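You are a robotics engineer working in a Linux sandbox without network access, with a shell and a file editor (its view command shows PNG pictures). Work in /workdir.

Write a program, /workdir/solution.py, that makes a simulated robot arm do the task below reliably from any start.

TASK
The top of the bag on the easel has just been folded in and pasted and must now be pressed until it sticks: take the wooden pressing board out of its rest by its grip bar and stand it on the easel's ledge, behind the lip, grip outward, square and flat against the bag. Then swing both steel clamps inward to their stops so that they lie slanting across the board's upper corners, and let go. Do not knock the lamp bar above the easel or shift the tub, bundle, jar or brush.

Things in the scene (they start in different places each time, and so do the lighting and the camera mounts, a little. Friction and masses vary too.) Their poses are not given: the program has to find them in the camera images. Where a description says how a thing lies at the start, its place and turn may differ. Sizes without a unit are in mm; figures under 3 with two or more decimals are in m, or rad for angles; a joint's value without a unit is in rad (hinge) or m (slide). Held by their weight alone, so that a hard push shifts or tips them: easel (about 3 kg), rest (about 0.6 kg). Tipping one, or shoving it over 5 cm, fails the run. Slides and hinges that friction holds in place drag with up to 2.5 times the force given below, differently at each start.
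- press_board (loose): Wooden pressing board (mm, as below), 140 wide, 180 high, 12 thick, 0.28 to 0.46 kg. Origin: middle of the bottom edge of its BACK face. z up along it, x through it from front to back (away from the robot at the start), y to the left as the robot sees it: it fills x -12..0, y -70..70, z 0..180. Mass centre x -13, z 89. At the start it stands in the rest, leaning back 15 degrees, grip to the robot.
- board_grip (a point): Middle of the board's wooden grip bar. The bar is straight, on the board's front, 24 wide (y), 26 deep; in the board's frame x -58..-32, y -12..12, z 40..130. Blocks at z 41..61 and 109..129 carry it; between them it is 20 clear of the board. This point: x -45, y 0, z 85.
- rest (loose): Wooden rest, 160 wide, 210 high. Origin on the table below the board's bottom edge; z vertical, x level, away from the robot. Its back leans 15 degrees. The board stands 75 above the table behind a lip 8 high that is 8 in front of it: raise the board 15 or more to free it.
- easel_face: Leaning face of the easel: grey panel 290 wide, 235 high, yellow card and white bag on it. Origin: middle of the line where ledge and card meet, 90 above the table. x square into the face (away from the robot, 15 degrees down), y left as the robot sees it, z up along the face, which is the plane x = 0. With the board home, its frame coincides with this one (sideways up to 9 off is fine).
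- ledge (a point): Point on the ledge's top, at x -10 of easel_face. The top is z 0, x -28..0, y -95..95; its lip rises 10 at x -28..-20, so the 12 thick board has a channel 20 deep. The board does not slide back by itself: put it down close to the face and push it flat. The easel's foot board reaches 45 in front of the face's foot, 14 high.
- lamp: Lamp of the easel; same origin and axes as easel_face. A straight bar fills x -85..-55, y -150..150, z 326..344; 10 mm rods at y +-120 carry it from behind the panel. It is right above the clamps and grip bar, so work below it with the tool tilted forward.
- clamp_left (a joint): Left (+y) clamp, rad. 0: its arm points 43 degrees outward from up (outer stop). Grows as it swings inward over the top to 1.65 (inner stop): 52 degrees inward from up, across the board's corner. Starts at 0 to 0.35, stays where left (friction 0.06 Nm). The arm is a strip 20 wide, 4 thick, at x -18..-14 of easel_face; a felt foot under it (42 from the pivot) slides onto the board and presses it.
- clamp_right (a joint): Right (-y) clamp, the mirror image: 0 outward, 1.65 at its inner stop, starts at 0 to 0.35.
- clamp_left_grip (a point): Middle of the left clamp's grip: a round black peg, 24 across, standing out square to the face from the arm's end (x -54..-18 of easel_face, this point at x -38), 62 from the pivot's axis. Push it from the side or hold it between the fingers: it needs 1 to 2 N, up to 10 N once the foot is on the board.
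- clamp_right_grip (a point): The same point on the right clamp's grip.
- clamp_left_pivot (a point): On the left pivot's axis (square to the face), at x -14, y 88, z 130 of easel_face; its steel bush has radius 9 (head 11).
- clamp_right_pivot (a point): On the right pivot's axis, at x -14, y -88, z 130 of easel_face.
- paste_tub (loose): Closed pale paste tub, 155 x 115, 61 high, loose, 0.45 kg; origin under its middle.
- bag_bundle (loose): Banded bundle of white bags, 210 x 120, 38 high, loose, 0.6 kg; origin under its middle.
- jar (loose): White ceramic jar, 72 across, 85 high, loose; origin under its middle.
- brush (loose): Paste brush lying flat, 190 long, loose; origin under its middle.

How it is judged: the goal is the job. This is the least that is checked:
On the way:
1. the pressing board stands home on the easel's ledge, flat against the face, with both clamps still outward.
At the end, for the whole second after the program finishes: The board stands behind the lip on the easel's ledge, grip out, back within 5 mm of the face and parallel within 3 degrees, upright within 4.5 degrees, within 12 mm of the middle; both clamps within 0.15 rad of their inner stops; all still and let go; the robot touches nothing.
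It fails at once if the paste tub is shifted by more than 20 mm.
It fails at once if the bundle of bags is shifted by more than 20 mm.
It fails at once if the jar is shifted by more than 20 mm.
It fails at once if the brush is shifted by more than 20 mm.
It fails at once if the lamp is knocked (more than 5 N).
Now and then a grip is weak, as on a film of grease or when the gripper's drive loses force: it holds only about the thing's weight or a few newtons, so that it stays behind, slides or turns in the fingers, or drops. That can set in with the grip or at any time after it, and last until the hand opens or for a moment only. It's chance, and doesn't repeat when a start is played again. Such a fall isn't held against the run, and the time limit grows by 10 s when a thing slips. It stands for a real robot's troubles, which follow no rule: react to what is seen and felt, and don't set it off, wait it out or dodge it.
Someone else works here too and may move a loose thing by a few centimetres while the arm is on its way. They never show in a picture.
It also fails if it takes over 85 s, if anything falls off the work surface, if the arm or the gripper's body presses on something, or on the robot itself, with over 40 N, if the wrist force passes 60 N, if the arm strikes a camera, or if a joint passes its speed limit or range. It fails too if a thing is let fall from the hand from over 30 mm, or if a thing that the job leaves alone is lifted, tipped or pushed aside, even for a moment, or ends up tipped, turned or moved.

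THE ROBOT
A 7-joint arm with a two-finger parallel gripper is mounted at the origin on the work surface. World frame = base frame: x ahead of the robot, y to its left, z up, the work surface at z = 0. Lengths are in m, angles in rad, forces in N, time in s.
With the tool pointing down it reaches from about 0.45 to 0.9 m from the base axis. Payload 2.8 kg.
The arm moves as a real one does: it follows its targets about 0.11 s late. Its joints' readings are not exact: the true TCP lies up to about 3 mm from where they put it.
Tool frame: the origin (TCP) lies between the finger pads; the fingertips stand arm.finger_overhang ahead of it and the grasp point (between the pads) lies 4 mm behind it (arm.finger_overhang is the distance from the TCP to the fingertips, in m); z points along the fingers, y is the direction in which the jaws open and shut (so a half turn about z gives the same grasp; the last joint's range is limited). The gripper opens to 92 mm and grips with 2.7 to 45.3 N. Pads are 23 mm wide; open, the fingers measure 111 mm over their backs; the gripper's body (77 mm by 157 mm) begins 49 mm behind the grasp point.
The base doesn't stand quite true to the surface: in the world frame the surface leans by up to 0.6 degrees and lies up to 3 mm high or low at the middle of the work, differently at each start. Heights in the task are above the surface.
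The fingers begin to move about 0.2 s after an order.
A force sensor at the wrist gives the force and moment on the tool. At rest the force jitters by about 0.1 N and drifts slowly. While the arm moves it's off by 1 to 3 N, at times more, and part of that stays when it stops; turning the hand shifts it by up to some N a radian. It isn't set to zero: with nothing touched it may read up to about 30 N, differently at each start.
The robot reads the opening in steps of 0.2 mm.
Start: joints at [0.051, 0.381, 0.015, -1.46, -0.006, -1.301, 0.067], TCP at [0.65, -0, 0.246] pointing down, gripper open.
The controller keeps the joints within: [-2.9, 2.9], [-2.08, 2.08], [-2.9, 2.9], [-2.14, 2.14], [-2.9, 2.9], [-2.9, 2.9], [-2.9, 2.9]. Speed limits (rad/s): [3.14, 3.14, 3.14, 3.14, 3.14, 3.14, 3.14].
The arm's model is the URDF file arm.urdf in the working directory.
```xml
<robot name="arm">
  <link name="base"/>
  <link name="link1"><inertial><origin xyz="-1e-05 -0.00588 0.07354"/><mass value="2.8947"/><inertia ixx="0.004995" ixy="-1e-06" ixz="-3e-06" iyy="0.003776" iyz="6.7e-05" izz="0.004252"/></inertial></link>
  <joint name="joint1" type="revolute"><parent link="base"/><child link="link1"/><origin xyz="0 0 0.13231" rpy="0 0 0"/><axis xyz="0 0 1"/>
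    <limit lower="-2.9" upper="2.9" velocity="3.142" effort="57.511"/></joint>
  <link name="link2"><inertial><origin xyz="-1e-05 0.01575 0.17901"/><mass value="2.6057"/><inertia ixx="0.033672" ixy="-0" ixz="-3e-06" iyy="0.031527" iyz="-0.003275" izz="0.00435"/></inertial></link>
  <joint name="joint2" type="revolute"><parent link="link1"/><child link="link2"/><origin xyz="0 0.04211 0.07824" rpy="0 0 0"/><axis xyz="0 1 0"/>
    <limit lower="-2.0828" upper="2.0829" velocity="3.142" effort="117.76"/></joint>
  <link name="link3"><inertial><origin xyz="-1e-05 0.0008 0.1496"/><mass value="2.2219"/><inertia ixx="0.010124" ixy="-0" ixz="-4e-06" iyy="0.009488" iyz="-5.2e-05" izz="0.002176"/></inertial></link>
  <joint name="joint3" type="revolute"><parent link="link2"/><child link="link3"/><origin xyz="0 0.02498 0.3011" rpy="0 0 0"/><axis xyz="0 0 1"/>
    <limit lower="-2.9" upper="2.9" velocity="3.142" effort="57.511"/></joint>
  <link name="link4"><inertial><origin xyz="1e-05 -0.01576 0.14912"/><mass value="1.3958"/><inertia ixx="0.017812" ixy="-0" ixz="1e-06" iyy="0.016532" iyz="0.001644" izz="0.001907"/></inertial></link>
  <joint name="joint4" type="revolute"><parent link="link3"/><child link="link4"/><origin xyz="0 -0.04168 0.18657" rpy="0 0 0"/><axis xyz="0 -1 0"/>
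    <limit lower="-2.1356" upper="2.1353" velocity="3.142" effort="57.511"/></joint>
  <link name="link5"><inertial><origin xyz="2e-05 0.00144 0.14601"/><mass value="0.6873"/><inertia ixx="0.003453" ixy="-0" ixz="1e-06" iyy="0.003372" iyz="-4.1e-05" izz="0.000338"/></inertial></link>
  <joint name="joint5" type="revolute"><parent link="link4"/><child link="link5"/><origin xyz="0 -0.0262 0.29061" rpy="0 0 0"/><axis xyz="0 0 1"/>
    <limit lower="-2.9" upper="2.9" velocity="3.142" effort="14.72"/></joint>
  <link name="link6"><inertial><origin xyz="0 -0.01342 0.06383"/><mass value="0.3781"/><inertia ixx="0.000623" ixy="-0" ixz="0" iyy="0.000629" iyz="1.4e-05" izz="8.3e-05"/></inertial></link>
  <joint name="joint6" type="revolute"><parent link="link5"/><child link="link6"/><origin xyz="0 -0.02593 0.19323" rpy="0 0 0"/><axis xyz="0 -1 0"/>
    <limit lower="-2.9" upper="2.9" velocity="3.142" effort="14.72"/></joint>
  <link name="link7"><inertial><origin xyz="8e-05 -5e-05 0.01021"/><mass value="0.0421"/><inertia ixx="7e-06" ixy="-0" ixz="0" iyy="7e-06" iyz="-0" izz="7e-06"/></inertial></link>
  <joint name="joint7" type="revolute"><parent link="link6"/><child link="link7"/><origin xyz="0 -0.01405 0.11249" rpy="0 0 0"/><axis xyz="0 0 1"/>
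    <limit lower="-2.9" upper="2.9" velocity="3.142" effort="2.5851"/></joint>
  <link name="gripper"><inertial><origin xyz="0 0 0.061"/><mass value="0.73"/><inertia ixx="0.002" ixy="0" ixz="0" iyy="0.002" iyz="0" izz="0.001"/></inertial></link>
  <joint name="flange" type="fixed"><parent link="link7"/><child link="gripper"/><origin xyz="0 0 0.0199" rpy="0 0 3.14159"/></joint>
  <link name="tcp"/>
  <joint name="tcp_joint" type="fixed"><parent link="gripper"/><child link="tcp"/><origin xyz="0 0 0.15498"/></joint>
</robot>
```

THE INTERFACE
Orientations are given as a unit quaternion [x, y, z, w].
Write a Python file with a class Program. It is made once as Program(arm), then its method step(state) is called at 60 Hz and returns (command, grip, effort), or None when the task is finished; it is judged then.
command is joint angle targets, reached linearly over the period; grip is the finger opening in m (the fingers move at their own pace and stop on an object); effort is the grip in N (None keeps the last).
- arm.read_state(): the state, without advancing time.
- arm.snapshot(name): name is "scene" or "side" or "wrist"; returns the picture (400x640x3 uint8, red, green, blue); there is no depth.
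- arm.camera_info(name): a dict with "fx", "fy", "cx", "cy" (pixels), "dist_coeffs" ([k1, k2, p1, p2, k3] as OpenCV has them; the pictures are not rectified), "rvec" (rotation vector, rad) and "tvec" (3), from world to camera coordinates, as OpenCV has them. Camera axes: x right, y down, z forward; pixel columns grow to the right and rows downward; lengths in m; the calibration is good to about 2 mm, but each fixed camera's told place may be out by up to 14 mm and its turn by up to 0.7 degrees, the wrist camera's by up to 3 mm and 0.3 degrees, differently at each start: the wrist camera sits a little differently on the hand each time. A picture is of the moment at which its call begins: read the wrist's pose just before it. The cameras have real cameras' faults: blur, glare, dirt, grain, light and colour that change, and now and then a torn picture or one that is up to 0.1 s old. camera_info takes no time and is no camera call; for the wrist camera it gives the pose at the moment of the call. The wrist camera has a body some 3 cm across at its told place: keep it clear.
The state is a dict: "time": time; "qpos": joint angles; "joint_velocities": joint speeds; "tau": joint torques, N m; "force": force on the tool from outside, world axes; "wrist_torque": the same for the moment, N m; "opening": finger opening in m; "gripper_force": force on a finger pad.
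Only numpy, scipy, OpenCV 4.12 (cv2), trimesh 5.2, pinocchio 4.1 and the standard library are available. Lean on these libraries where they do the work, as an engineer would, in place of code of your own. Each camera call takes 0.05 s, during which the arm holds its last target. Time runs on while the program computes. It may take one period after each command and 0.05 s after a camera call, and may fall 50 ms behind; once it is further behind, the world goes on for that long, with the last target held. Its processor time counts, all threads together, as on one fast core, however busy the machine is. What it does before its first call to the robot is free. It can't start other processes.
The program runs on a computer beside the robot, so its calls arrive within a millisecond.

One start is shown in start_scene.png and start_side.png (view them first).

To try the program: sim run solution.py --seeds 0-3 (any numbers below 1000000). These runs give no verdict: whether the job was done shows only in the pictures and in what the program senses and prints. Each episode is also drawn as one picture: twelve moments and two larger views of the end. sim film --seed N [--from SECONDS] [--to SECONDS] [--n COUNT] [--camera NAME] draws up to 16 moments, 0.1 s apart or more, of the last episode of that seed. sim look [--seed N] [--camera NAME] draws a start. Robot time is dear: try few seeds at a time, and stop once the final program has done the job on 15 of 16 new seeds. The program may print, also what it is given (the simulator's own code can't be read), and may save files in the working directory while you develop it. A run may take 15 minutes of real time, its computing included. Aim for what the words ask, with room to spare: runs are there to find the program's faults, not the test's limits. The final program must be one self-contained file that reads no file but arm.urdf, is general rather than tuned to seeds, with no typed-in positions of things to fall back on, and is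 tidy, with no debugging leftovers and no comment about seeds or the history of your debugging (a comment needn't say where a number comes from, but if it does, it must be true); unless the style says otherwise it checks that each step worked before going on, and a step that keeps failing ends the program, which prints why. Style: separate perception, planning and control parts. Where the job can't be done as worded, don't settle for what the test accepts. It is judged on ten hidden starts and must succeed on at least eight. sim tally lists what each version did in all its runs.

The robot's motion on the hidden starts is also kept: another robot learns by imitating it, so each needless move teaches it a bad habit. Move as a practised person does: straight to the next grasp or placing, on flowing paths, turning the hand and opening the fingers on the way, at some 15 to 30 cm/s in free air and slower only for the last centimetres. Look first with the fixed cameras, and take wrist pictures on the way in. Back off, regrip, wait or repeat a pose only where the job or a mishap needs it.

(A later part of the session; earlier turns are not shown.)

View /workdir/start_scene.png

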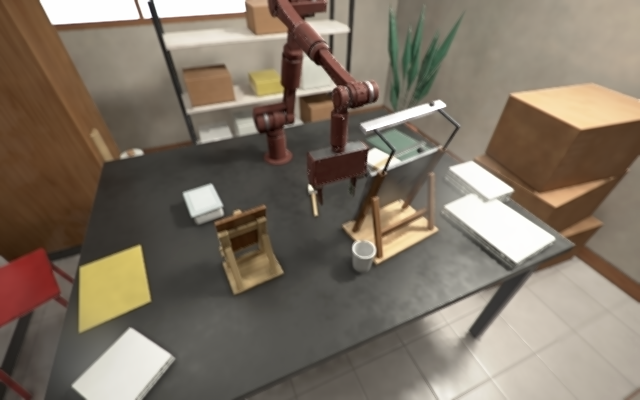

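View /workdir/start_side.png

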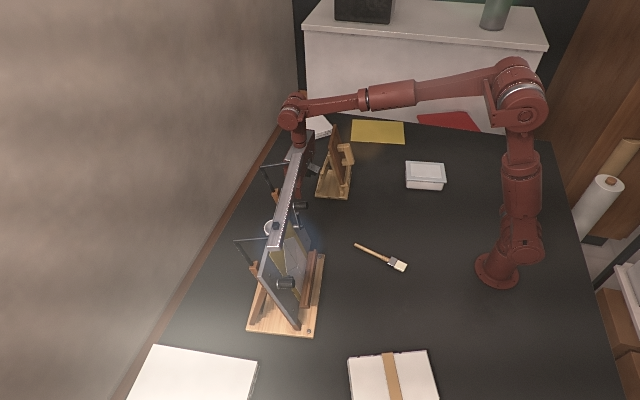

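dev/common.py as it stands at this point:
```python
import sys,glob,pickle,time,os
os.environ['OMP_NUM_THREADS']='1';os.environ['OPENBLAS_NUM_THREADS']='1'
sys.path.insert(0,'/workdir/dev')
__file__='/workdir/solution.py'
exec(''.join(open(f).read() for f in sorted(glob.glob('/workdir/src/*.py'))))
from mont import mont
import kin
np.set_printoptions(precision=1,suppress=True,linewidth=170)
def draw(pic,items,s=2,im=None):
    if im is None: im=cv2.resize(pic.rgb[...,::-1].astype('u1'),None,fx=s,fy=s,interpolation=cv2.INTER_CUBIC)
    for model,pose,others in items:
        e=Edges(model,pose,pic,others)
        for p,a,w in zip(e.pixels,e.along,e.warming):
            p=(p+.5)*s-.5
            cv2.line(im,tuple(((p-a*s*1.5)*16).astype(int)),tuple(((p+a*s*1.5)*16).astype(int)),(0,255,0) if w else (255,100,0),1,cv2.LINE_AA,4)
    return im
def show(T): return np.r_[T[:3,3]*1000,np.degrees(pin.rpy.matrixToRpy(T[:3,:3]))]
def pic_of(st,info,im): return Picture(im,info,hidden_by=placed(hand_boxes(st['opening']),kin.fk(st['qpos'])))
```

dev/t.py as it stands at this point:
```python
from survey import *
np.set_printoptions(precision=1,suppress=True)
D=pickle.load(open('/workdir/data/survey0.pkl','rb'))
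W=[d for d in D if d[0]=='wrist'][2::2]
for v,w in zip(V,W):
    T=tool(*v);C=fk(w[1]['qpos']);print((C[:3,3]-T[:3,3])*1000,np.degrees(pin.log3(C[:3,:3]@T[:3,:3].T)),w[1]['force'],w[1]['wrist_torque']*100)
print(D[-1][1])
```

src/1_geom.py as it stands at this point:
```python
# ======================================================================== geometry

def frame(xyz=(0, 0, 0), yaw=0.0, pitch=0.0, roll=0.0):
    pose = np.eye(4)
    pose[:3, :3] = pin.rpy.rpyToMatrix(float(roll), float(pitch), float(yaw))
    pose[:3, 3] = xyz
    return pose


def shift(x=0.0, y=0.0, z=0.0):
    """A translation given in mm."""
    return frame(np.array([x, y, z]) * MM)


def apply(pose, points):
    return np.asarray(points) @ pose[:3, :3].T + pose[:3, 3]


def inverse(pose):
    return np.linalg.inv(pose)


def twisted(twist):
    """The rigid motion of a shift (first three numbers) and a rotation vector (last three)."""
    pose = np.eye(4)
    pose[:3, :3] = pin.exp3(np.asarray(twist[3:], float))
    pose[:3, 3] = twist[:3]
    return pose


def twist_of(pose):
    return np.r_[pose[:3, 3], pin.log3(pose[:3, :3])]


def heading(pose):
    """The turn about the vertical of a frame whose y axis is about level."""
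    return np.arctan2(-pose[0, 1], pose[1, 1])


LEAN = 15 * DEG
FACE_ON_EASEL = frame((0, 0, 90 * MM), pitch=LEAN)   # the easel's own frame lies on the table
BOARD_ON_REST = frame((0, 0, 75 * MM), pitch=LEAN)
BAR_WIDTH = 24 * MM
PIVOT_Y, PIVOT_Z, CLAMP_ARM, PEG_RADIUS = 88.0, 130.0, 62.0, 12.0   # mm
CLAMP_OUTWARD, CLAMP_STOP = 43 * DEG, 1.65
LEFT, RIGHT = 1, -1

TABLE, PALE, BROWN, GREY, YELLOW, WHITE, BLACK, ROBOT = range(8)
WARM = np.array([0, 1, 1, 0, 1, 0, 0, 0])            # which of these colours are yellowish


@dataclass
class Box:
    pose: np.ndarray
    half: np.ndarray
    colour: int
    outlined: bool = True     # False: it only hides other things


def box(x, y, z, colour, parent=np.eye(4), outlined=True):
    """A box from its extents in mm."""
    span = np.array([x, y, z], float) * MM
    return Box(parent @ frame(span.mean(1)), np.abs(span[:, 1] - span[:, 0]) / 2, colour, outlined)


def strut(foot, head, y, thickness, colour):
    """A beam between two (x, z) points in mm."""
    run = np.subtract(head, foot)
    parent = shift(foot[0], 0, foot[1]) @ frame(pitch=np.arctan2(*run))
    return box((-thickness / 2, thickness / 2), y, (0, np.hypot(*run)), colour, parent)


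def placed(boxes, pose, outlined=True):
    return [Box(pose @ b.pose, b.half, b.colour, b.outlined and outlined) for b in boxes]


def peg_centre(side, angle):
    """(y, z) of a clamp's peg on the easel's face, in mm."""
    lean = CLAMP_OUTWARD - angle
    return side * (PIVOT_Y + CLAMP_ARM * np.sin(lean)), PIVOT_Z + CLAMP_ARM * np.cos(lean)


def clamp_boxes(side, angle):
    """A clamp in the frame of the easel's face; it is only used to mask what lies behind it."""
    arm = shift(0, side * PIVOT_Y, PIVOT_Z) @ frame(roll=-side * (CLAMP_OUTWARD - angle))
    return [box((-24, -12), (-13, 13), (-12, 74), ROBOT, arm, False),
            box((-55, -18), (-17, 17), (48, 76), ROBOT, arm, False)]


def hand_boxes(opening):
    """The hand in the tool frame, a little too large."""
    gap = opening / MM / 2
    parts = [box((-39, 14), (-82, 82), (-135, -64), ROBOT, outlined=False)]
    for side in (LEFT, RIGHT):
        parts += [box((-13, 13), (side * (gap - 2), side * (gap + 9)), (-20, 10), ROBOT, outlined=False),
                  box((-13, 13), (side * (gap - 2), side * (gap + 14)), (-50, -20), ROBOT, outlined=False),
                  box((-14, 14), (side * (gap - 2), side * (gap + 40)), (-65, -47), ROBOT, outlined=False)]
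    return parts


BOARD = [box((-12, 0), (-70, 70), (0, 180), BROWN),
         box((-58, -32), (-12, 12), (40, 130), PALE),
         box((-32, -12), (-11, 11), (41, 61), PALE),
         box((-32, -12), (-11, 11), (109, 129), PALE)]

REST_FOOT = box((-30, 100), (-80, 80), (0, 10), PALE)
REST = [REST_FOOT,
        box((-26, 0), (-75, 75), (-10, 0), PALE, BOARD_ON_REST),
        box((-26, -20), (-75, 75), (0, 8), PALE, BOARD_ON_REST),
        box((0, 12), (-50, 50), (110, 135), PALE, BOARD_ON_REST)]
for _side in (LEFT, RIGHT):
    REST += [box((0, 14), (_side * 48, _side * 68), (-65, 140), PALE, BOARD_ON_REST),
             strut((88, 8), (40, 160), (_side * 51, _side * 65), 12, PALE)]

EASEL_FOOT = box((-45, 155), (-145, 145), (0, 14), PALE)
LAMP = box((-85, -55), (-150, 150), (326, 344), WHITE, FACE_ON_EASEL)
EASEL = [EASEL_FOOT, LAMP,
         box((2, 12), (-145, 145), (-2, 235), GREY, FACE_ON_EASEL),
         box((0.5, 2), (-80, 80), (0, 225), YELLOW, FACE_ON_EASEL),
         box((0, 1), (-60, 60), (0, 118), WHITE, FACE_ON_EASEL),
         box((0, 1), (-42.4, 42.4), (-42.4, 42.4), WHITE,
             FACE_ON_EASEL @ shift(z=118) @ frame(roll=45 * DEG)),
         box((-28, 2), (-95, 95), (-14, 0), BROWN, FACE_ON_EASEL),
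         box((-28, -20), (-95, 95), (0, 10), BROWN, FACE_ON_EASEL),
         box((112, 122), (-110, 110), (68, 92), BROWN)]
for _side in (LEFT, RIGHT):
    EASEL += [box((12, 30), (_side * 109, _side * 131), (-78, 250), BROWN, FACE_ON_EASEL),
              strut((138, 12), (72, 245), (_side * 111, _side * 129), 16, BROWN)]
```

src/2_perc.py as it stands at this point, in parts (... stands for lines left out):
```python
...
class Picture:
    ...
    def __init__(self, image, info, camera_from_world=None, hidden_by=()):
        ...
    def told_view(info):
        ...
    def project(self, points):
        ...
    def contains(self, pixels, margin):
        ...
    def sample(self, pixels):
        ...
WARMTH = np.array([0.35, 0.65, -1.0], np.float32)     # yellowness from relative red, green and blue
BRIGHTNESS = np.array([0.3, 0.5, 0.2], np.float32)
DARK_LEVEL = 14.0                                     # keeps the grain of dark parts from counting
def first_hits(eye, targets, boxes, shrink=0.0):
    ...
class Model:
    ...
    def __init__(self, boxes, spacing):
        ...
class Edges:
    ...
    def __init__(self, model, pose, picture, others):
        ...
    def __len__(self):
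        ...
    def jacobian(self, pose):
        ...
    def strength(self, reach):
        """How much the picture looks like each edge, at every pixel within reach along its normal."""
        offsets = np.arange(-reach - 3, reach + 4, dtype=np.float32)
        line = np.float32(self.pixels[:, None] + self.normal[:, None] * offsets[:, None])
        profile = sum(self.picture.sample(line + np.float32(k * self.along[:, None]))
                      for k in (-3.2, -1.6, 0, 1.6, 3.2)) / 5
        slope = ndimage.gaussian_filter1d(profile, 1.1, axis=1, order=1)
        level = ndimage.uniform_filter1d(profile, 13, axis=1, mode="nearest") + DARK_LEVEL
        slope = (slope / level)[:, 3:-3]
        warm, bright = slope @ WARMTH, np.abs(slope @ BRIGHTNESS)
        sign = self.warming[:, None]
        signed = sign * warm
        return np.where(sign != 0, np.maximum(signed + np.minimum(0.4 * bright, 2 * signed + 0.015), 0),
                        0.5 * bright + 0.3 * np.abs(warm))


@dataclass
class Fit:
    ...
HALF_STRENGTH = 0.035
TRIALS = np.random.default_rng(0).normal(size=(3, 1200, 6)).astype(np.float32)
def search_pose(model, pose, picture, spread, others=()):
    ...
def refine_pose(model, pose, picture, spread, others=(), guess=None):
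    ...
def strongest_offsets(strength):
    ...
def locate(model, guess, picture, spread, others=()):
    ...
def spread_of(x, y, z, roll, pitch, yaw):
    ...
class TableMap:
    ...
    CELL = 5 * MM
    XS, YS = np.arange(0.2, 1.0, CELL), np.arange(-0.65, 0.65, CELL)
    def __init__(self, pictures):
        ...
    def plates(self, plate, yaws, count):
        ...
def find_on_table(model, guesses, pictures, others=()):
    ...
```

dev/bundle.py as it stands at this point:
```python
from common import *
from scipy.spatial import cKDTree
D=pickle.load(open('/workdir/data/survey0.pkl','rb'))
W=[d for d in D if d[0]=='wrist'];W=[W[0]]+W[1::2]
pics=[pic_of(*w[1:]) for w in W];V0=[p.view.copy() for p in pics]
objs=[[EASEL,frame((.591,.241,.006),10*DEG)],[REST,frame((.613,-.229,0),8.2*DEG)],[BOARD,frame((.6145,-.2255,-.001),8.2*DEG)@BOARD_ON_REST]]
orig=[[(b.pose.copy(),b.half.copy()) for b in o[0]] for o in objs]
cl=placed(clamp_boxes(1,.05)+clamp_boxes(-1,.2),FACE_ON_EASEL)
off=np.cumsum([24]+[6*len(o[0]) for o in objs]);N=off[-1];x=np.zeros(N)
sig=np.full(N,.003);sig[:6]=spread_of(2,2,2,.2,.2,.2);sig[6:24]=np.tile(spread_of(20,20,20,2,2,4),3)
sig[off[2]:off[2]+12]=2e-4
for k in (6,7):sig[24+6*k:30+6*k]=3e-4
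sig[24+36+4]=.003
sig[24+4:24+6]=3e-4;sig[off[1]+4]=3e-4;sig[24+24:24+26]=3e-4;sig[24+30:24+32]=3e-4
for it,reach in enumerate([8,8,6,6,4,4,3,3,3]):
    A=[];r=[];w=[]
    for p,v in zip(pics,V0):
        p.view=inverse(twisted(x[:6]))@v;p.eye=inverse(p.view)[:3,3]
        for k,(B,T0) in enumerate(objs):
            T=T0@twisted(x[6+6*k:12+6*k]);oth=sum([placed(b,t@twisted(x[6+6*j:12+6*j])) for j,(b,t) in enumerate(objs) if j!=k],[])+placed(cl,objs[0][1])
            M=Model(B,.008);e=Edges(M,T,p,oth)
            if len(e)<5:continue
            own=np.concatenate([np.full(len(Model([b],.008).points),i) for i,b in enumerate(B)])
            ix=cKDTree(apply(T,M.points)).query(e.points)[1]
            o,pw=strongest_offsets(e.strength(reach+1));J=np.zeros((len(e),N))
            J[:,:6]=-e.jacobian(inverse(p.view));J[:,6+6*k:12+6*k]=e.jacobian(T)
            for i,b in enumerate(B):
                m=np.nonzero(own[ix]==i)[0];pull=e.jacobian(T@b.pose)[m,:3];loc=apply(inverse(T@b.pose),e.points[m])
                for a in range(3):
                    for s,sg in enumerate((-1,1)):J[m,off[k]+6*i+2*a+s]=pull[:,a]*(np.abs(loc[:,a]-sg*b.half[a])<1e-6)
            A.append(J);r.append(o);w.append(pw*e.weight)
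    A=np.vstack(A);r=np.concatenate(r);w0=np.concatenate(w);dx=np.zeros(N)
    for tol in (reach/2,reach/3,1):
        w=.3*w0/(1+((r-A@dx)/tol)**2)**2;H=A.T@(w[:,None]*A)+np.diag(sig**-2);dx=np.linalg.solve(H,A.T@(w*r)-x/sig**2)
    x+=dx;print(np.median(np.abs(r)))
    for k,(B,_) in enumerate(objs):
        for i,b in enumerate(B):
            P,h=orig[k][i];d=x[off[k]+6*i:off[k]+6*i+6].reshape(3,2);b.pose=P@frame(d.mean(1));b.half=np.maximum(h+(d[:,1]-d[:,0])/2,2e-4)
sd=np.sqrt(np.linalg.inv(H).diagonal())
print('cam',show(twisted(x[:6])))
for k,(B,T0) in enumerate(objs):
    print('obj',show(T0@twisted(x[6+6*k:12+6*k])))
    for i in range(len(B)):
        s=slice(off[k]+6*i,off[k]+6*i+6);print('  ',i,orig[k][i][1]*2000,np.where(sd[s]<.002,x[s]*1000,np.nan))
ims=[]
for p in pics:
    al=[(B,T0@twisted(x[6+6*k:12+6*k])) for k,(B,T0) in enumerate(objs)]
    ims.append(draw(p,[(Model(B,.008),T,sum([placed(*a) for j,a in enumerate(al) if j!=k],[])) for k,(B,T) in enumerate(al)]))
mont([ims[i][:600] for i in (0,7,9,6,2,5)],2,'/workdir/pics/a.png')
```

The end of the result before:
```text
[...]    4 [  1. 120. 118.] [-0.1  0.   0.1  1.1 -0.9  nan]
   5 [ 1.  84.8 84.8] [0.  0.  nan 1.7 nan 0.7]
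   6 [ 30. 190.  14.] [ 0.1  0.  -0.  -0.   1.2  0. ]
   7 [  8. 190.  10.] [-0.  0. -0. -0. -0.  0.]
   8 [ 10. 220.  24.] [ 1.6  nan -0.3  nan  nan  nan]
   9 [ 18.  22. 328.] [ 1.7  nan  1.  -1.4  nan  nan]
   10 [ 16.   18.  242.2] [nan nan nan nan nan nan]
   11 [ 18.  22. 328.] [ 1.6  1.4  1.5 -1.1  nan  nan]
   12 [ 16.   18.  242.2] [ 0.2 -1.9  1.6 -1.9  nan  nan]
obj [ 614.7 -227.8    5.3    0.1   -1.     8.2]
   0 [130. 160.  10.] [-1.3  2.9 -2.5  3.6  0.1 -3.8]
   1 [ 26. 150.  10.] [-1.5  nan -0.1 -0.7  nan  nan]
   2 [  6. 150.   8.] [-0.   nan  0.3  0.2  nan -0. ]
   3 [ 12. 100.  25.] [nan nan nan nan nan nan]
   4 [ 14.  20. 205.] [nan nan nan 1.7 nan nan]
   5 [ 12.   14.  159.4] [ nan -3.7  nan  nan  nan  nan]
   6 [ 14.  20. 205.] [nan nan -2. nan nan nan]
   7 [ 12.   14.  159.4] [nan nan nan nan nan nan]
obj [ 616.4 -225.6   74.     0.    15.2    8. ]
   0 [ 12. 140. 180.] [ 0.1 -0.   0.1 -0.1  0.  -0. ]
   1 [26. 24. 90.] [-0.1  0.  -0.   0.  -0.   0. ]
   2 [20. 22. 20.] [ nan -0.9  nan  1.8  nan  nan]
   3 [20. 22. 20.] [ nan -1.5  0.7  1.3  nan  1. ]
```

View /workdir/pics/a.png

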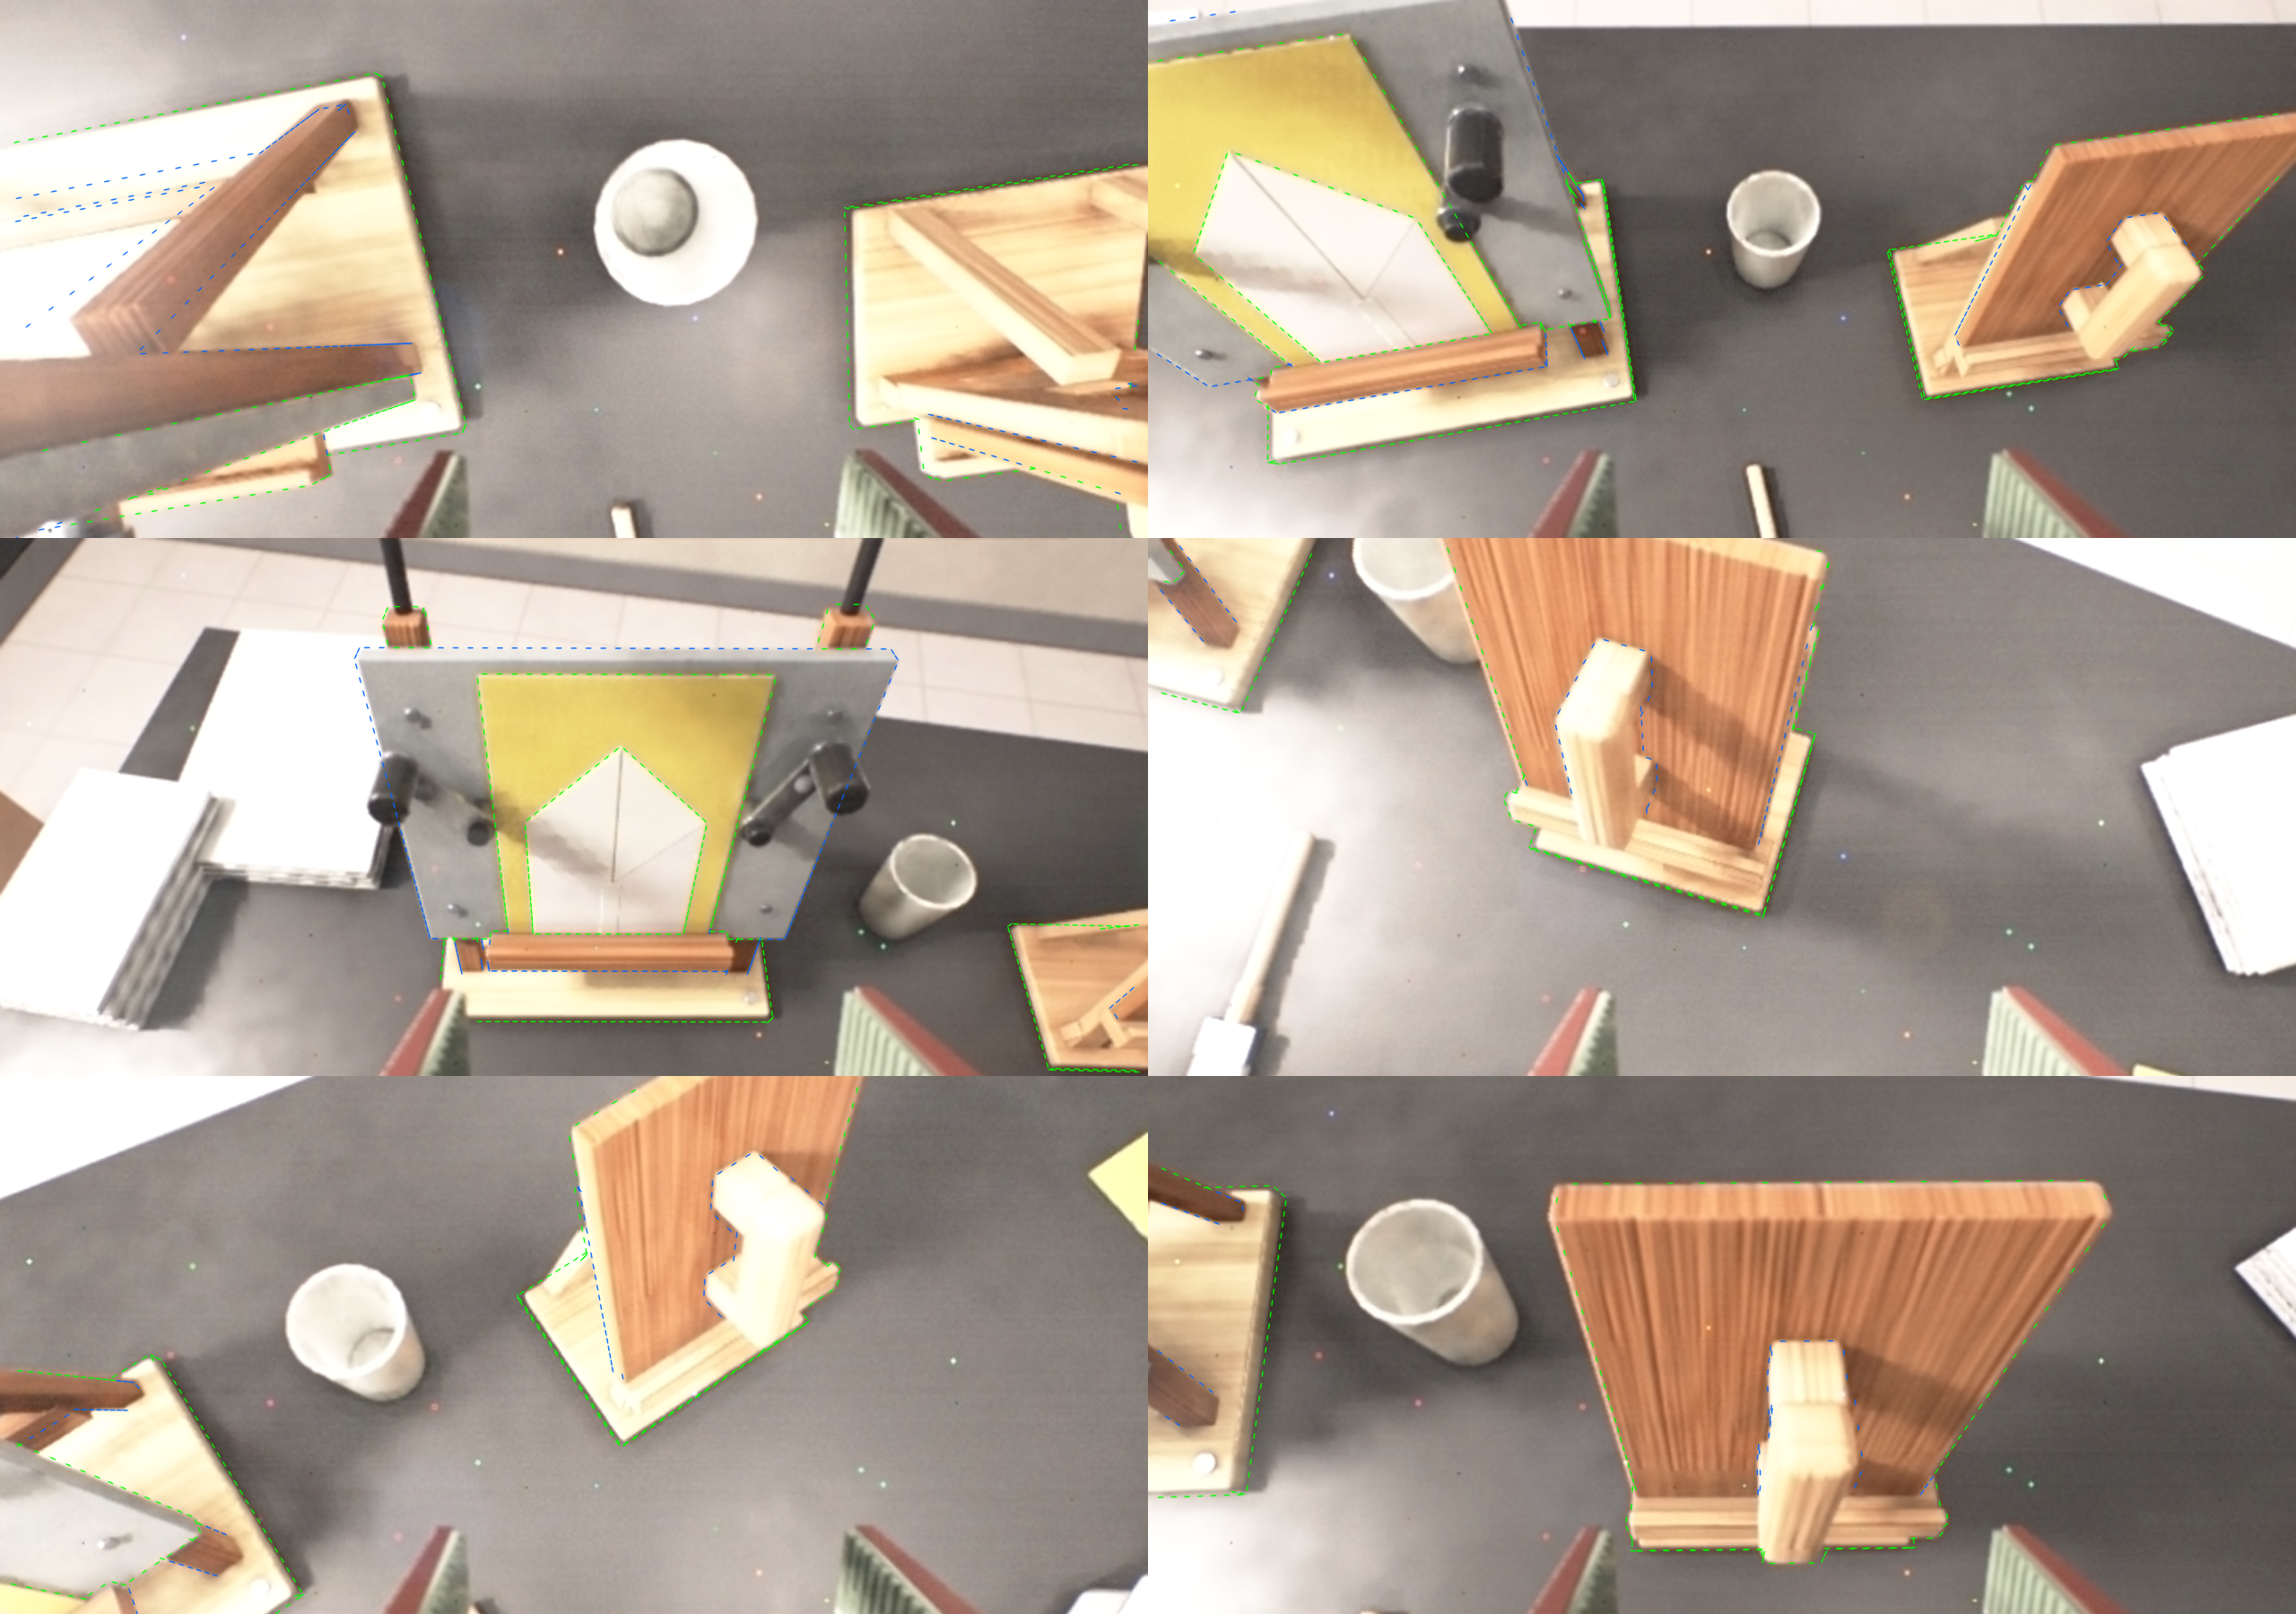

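```bash
cd /workdir; python3 - <<'E'
s=open('src/1_geom.py').read()
s=s.replace("strut((138, 12), (72, 245), (_side * 111, _side * 129), 16, BROWN)","strut((139, 12), (64, 222), (_side * 112, _side * 128), 16, BROWN)").replace("box((112, 122), (-110, 110), (68, 92), BROWN)","box((108, 120), (-112, 112), (52, 74), BROWN)")
s=s.replace("box((2, 12), (-145, 145), (-2, 235)","box((2, 14), (-145, 145), (-10, 234)").replace("box((12, 30), (_side * 109, _side * 131), (-78, 250)","box((14, 30), (_side * 110, _side * 130), (-78, 246)")
s=s.replace("strut((88, 8), (40, 160), (_side * 51, _side * 65), 12, PALE)","strut((90, 8), (38, 140), (_side * 53, _side * 67), 12, PALE)").replace("(_side * 48, _side * 68), (-65, 140)","(_side * 50, _side * 70), (-65, 140)")
s=s.replace("box((-32, -12), (-11, 11)","box((-32, -12), (-11.5, 11.5)").replace("box((-26, 0)","box((-27, 0)").replace("box((-26, -20)","box((-27, -20)")
open('src/1_geom.py','w').write(s)
s=open('src/2_perc.py').read()
s=s.replace("uniform_filter1d(profile, 13,","uniform_filter1d(profile, 31,")
a=s.index("        signed = sign * warm");b=s.index("@dataclass")
s=s[:a]+'''        signed = sign * warm
        credit = 3 * ndimage.uniform_filter1d(signed, 3, axis=1) + 0.015
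        return np.where(sign != 0, np.maximum(0.7 * signed + np.minimum(0.6 * bright, credit), 0),
                        0.5 * bright + 0.3 * np.abs(warm))


'''+s[b:]
open('src/2_perc.py','w').write(s)
E
python3 dev/bundle.py | tail -30
cat > dev/glob0.py <<'E'
from common import *
ME=Model(EASEL,.022);MR=Model(REST+placed(BOARD,BOARD_ON_REST),.016)
ims=[]
for k,f in enumerate(sorted(glob.glob('/workdir/data/start*'))):
    D=pickle.load(open(f,'rb'));t=time.time()
    H=placed(hand_boxes(.092),kin.fk(D['st']['qpos']))
    P=[Picture(D[c][1],D[c][0],hidden_by=H) for c in('scene','side')]
    tm=TableMap(P);Y=np.arange(-40,41,8)*DEG
    g=tm.plates(EASEL_FOOT,Y,5);t1=time.time()-t;e=find_on_table(ME,g,P);ie=np.argmin([np.linalg.norm(a[:3,3]-e.pose[:3,3]) for a in g])
    g=tm.plates(REST_FOOT,Y,40);g=[a for a in g if np.linalg.norm(a[:2,3]-e.pose[:2,3])>.24][:8];r=find_on_table(MR,g,P,placed(EASEL,e.pose));ir=np.argmin([np.linalg.norm(a[:3,3]-r.pose[:3,3]) for a in g])
    print(k,show(e.pose)[[0,1,5]],'%.2f %d #%d'%(e.support,e.count,ie),'|',show(r.pose)[[0,1,5]],'%.2f %d #%d'%(r.support,r.count,ir),'%.0f %.0f ms'%(t1*1e3,(time.time()-t)*1e3))
    for p,x0 in zip(P,(150,170)):ims.append(draw(p,[(ME,e.pose,()),(MR,r.pose,placed(EASEL,e.pose))],1.5)[90:510,int(x0*1.5):int(x0*1.5)+(480 if x0==150 else 300)])
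ims=[np.hstack(ims[i:i+2]) for i in range(0,len(ims),2)]
mont(ims[:15],3,'/workdir/pics/a.png')
E
python3 dev/glob0.py
```

View /workdir/pics/a.png

```text
0.4761297619224098
cam [ 0.1 -2.4  0.7  0.1  0.   0.6]
obj [596.7 242.6   6.6   0.4  -0.1   9.6]
   0 [200. 290.  14.] [-3.  -0.1 -1.1  2.9  0.2 -0.1]
   1 [ 30. 300.  18.] [nan nan nan nan nan nan]
   2 [ 12. 290. 244.] [ 0.2  0.2  0.6  0.5 -1.8 -2.1]
   3 [  1.5 160.  225. ] [-0.2  nan -0.2  0.9 -2.3 -0.4]
   4 [  1. 120. 118.] [-0.1  0.   0.2  0.8  nan  nan]
   5 [ 1.  84.8 84.8] [ 0.   0.   nan  0.6  nan -0.3]
   6 [ 30. 190.  14.] [ 0.1 -0.  -0.  -0.  -0.1 -0. ]
   7 [  8. 190.  10.] [ 0.  0.  0. -0. -0. -0.]
   8 [ 12. 224.  22.] [ 2.5 -1.7  0.7  nan  nan  nan]
   9 [ 16.  20. 324.] [ 0.5  nan  0.1 -0.3  nan -0.3]
   10 [ 16.  16. 223.] [nan nan nan nan nan nan]
   11 [ 16.  20. 324.] [-0.1  1.6  0.4 -0.2  nan -1.5]
   12 [ 16.  16. 223.] [ 0.5 -0.4 -0.7 -0.6  nan  nan]
obj [ 615.5 -228.6    6.7    0.1   -1.3    8.3]
   0 [130. 160.  10.] [-1.8  2.  -1.4 -1.5  0.1 -4.7]
   1 [ 27. 150.  10.] [-0.6  nan  1.2 -0.2  nan  nan]
   2 [  7. 150.   8.] [ 1.3  nan  1.4  0.6  nan -0.8]
   3 [ 12. 100.  25.] [nan nan nan nan nan nan]
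   4 [ 14.  20. 205.] [ nan -0.3  nan -0.1  nan  nan]
   5 [ 12.   14.  141.9] [ nan -0.5  nan  nan  nan  nan]
   6 [ 14.  20. 205.] [nan nan 0.5 nan nan nan]
   7 [ 12.   14.  141.9] [ nan  nan -0.7  nan  nan  nan]
obj [ 616.6 -225.9   74.1   -0.    14.9    7.8]
   0 [ 12. 140. 180.] [ 0.   0.   0.1 -0.1  0.  -0. ]
   1 [26. 24. 90.] [-0.  0.  0.  0. -0.  0.]
   2 [20. 23. 20.] [ nan -0.9  nan  1.4  nan  nan]
   3 [20. 23. 20.] [ nan -1.   0.9  0.9  nan  0.7]
0 [583.5 254.6   9.8] 0.58 392 #0 | [ 603.9 -216.2    8.7] 0.67 285 #0 114 480 ms
1 [554.1 244.5  -8.3] 0.70 333 #0 | [ 569.6 -161.4    1. ] 0.71 265 #0 106 441 ms
2 [ 601.1 -224.8    1.5] 0.64 339 #0 | [600.3 131.1  -9.8] 0.69 250 #0 100 442 ms
3 [ 598.9 -212.     7.6] 0.67 358 #0 | [601.4 127.3  -7.8] 0.66 259 #0 104 425 ms
4 [ 552.3 -231.8    9.1] 0.61 402 #0 | [607.7 228.1   2. ] 0.66 251 #0 105 409 ms
5 [ 593.7 -242.     5.8] 0.63 371 #0 | [579.  229.3  14.4] 0.56 265 #0 98 409 ms
6 [ 588.7 -265.2   -0.1] 0.70 337 #0 | [623.8 103.8  11.1] 0.64 245 #0 96 395 ms
7 [551.7 243.3   7.2] 0.60 383 #0 | [ 632.4 -179.3    1.9] 0.61 229 #0 100 394 ms
8 [ 569.1 -250.4   -3.4] 0.73 355 #0 | [622.1 227.    7.2] 0.71 255 #0 97 390 ms
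9 [ 576.7 -203.3   -4.8] 0.65 358 #0 | [661.4 171.1  11. ] 0.65 252 #0 97 391 ms
10 [640.9 191.7   7.7] 0.61 380 #0 | [ 644.9 -148.8   -0.5] 0.68 234 #0 96 378 ms
11 [ 582.1 -222.2   -7.6] 0.67 338 #0 | [666.9 182.2   2.5] 0.78 254 #0 101 418 ms
12 [ 653.9 -161.9   -8. ] 0.61 327 #0 | [548.2 151.   16.1] 0.59 245 #0 98 381 ms
13 [ 642.3 -193.9   -8.8] 0.66 328 #0 | [694.1 158.5  -8.3] 0.67 258 #0 96 399 ms
14 [ 568.9 -222.4    8.4] 0.75 379 #0 | [612.3 202.    7.1] 0.68 259 #0 95 400 ms
15 [630.3 209.   11.2] 0.64 393 #0 | [ 625.5 -168.4   -0. ] 0.71 252 #0 99 389 ms
```

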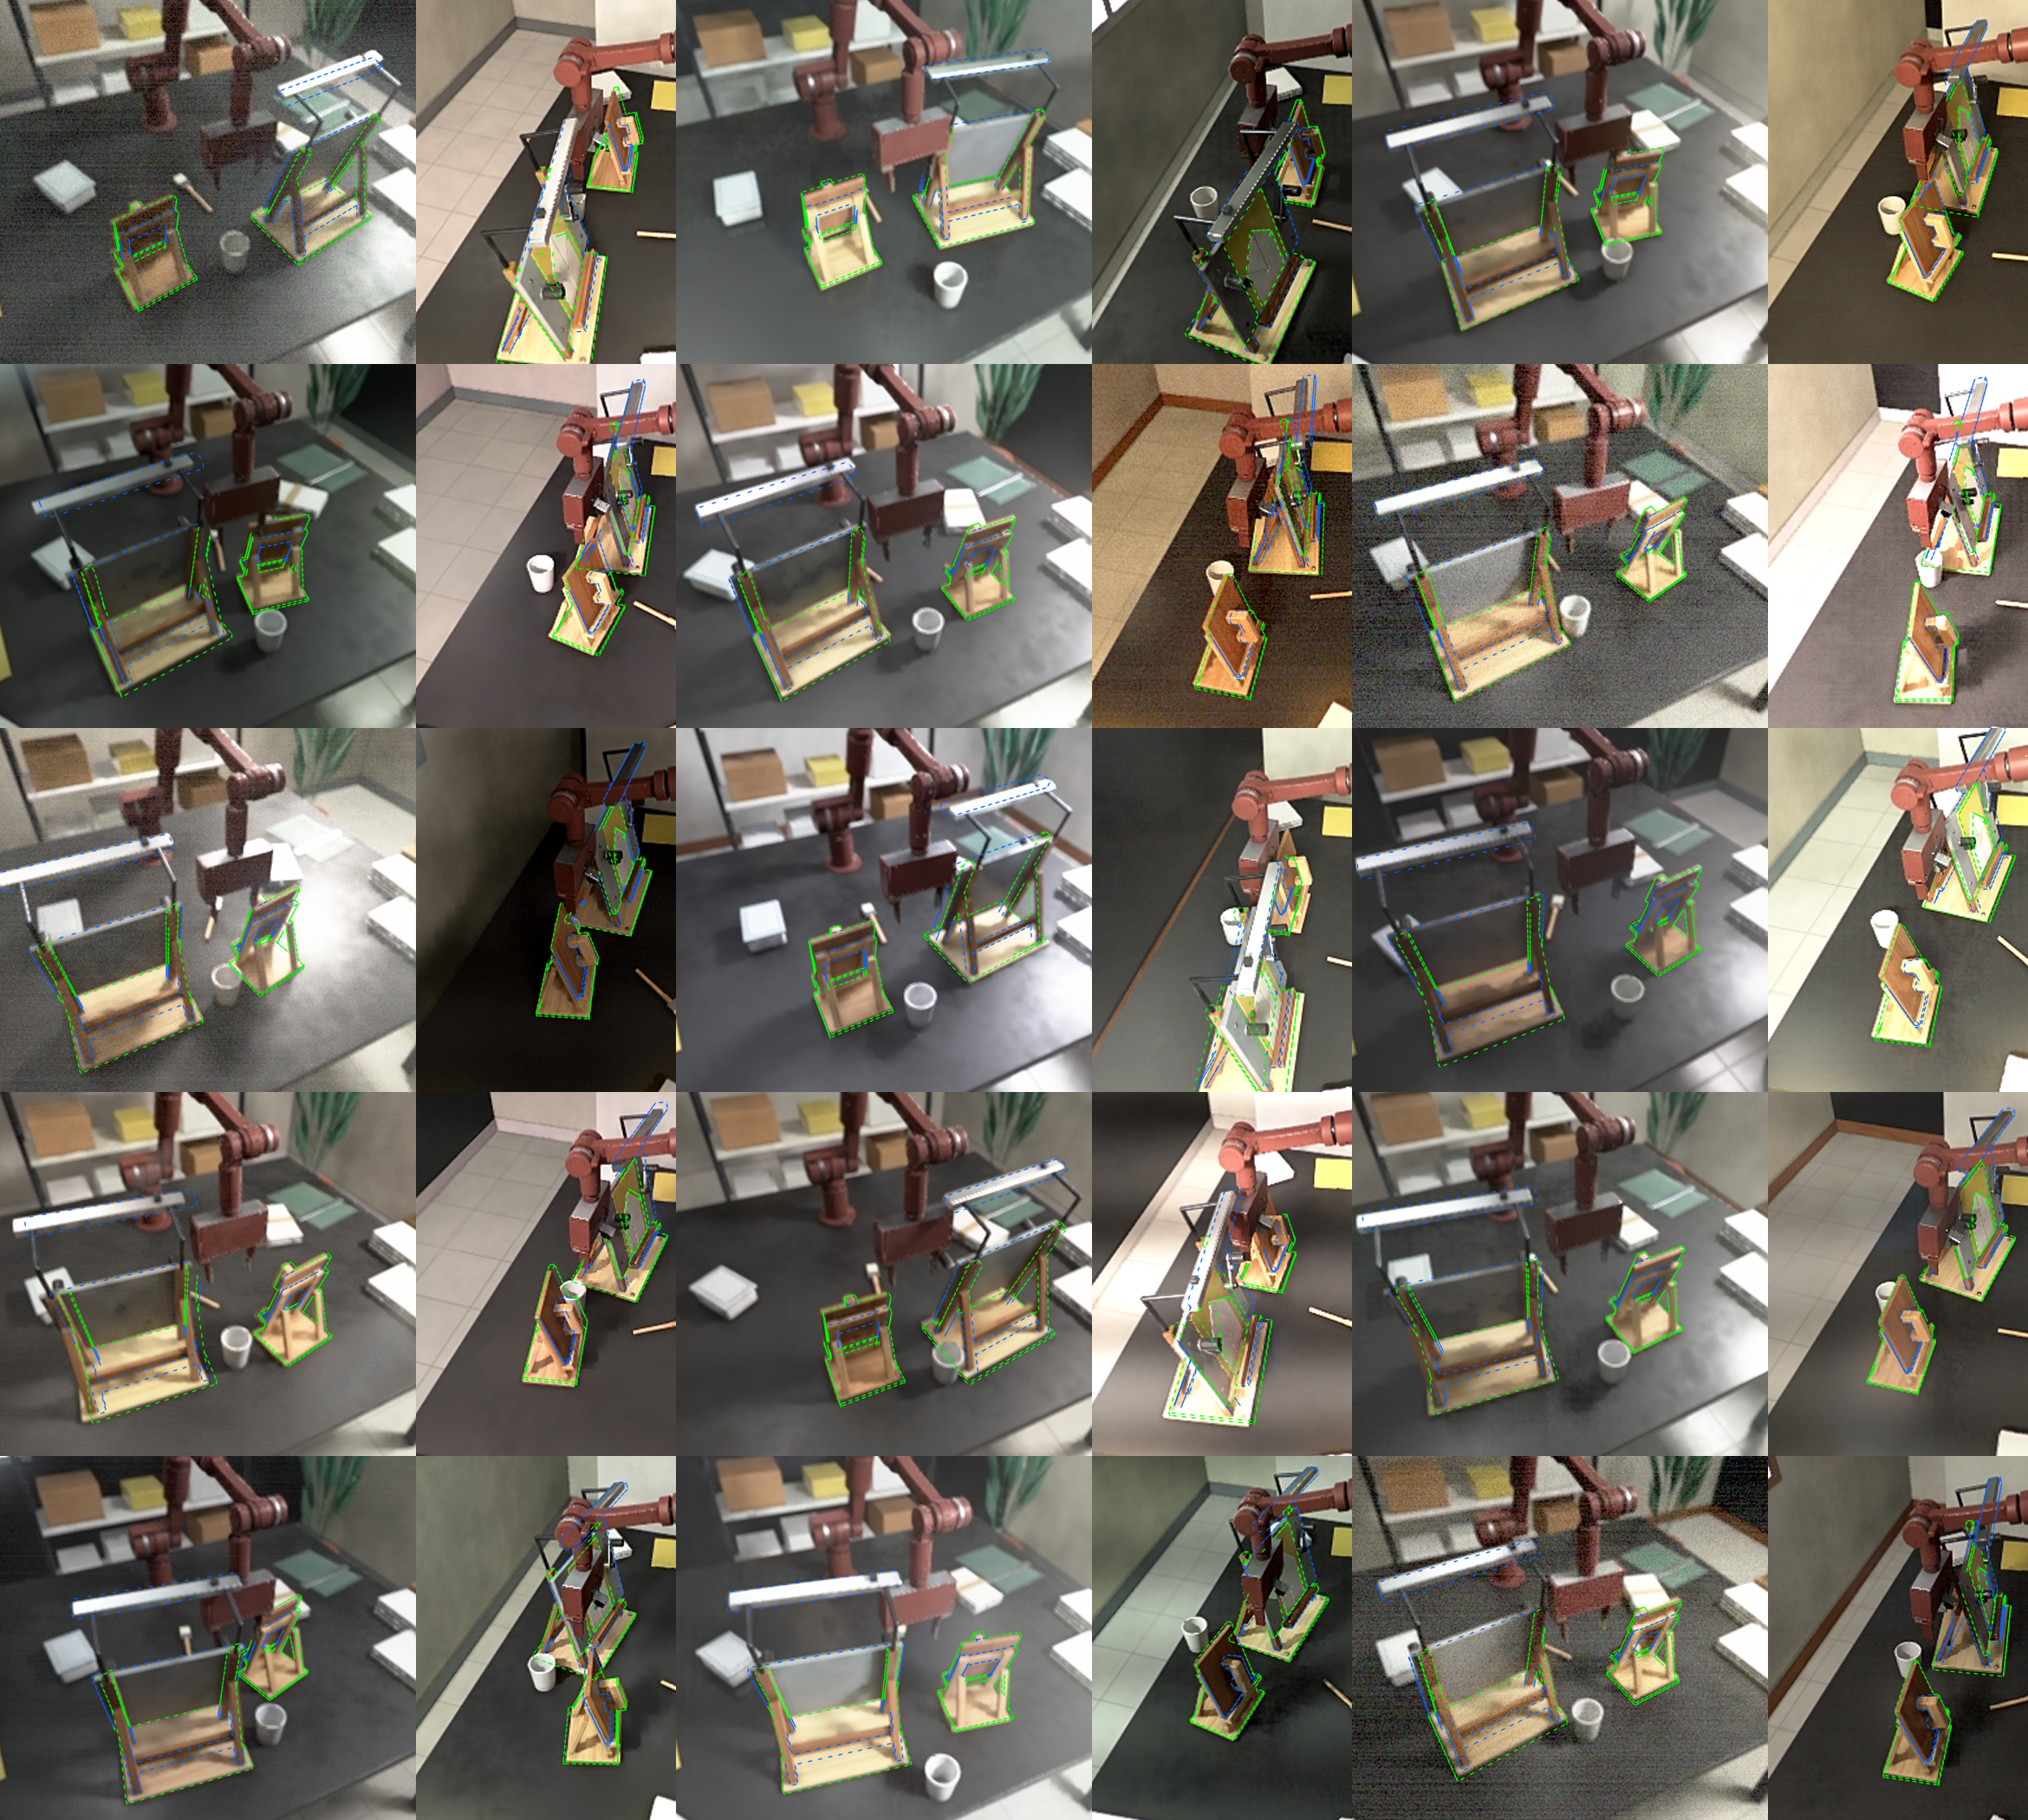

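```bash
cd /workdir; cat > dev/t.py <<'E'
from common import *
np.set_printoptions(precision=2,suppress=True)
from scipy.optimize import brentq
def ikq3(T,q3,q):
    q=q.copy();q[0]-=q3-q[2];q[2]=q3
    for i in range(60):
        C=kin.fk(q);e=np.r_[T[:3,3]-C[:3,3],pin.log3(T[:3,:3]@C[:3,:3].T)]
        J=pin.computeFrameJacobian(kin.m,kin.d,q,kin.f,pin.LOCAL_WORLD_ALIGNED);J[:,2]=0
        q+=np.clip(J.T@np.linalg.solve(J@J.T+1e-5*np.eye(6),e),-.1,.1)
    return q
for E in [(.55,.24,-8),(.55,.24,10),(.55,-.23,9),(.55,-.23,-9),(.6,-.15,0)]:
    F=frame((E[0],E[1],0),E[2]*DEG)@FACE_ON_EASEL
    for x,y,z,a in[(-48,-np.sign(E[1])*120,181,31),(-80,-np.sign(E[1])*120,181,40),(-48,0,168,31),(-120,-np.sign(E[1])*150,120,47)]:
        T=kin.tool(apply(F,np.array([x,y,z])*MM),E[2],a+15);q0=kin.ik(T,kin.Q0)[0]
        print(E,(x,y,a),q0,' q4:',np.array([ikq3(T,s,q0)[3] for s in(-.8,-.4,0,.4,.8)]))
E
python3 dev/t.py
```

```text
(0.55, 0.24, -8) (-48, np.float64(-120.0), 31) [ 0.49 -0.15  0.   -2.22 -0.86 -0.57  1.25]  q4: [-2.14 -2.18 -2.22 -2.27 -2.3 ]
(0.55, 0.24, -8) (-80, np.float64(-120.0), 40) [ 0.51 -0.17  0.   -2.15 -0.54 -0.74  0.97]  q4: [-2.07 -2.1  -2.15 -2.19 -2.22]
(0.55, 0.24, -8) (-48, 0, 31) [ 0.71  0.02  0.   -2.1  -0.95 -0.69  1.51]  q4: [-2.   -2.05 -2.1  -2.16 -2.2 ]
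(0.55, 0.24, -8) (-120, np.float64(-150.0), 47) [ 0.49 -0.23 -0.   -2.25 -0.41 -0.76  0.87]  q4: [-2.17 -2.2  -2.25 -2.29 -2.31]
(0.55, 0.24, 10) (-48, np.float64(-120.0), 31) [ 0.33 -0.11 -0.   -2.16 -0.32 -0.35  0.41]  q4: [-2.08 -2.11 -2.16 -2.2  -2.22]
(0.55, 0.24, 10) (-80, np.float64(-120.0), 40) [ 0.33 -0.13 -0.   -2.08 -0.16 -0.59  0.26]  q4: [-2.01 -2.04 -2.08 -2.13 -2.15]
(0.55, 0.24, 10) (-48, 0, 31) [ 0.6  -0.05  0.   -2.16 -0.78 -0.42  1.05]  q4: [-2.07 -2.11 -2.16 -2.21 -2.25]
(0.55, 0.24, 10) (-120, np.float64(-150.0), 47) [ 0.26 -0.16 -0.   -2.17 -0.07 -0.65  0.13]  q4: [-2.09 -2.12 -2.17 -2.21 -2.24]
(0.55, -0.23, 9) (-48, np.float64(120.0), 31) [-0.31 -0.15 -0.   -2.12  0.64 -0.56 -0.91]  q4: [-2.05 -2.08 -2.12 -2.17 -2.2 ]
(0.55, -0.23, 9) (-80, np.float64(120.0), 40) [-0.29 -0.18 -0.   -2.08  0.39 -0.72 -0.68]  q4: [-2.01 -2.04 -2.08 -2.12 -2.15]
(0.55, -0.23, 9) (-48, 0, 31) [-0.58  0.02 -0.   -1.98  0.81 -0.7  -1.26]  q4: [-1.88 -1.93 -1.98 -2.04 -2.08]
(0.55, -0.23, 9) (-120, np.float64(150.0), 47) [-0.24 -0.24 -0.   -2.2   0.27 -0.74 -0.56]  q4: [-2.14 -2.16 -2.2  -2.24 -2.27]
(0.55, -0.23, -9) (-48, np.float64(120.0), 31) [-0.11 -0.12 -0.   -2.15 -0.11 -0.35  0.14]  q4: [-2.07 -2.11 -2.15 -2.19 -2.21]
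(0.55, -0.23, -9) (-80, np.float64(120.0), 40) [-0.11 -0.14 -0.   -2.08 -0.05 -0.59  0.09]  q4: [-2.01 -2.04 -2.08 -2.12 -2.15]
(0.55, -0.23, -9) (-48, 0, 31) [-0.43 -0.06 -0.   -2.08  0.47 -0.41 -0.63]  q4: [-1.98 -2.03 -2.08 -2.12 -2.16]
(0.55, -0.23, -9) (-120, np.float64(150.0), 47) [-0.02 -0.17 -0.   -2.18 -0.11 -0.65  0.21]  q4: [-2.11 -2.14 -2.18 -2.22 -2.25]
(0.6, -0.15, 0) (-48, np.float64(120.0), 31) [ 0.03 -0.07 -0.   -2.1  -0.06 -0.34  0.07]  q4: [-2.01 -2.06 -2.1  -2.15 -2.17]
(0.6, -0.15, 0) (-80, np.float64(120.0), 40) [ 0.03 -0.1  -0.   -2.04 -0.03 -0.59  0.04]  q4: [-1.95 -1.99 -2.04 -2.09 -2.12]
(0.6, -0.15, 0) (-48, 0, 31) [-0.28 -0.01 -0.   -2.03  0.49 -0.42 -0.65]  q4: [-1.92 -1.97 -2.03 -2.08 -2.12]
(0.6, -0.15, 0) (-120, np.float64(150.0), 47) [ 0.11 -0.13 -0.   -2.14 -0.08 -0.64  0.16]  q4: [-2.06 -2.09 -2.14 -2.18 -2.21]
```

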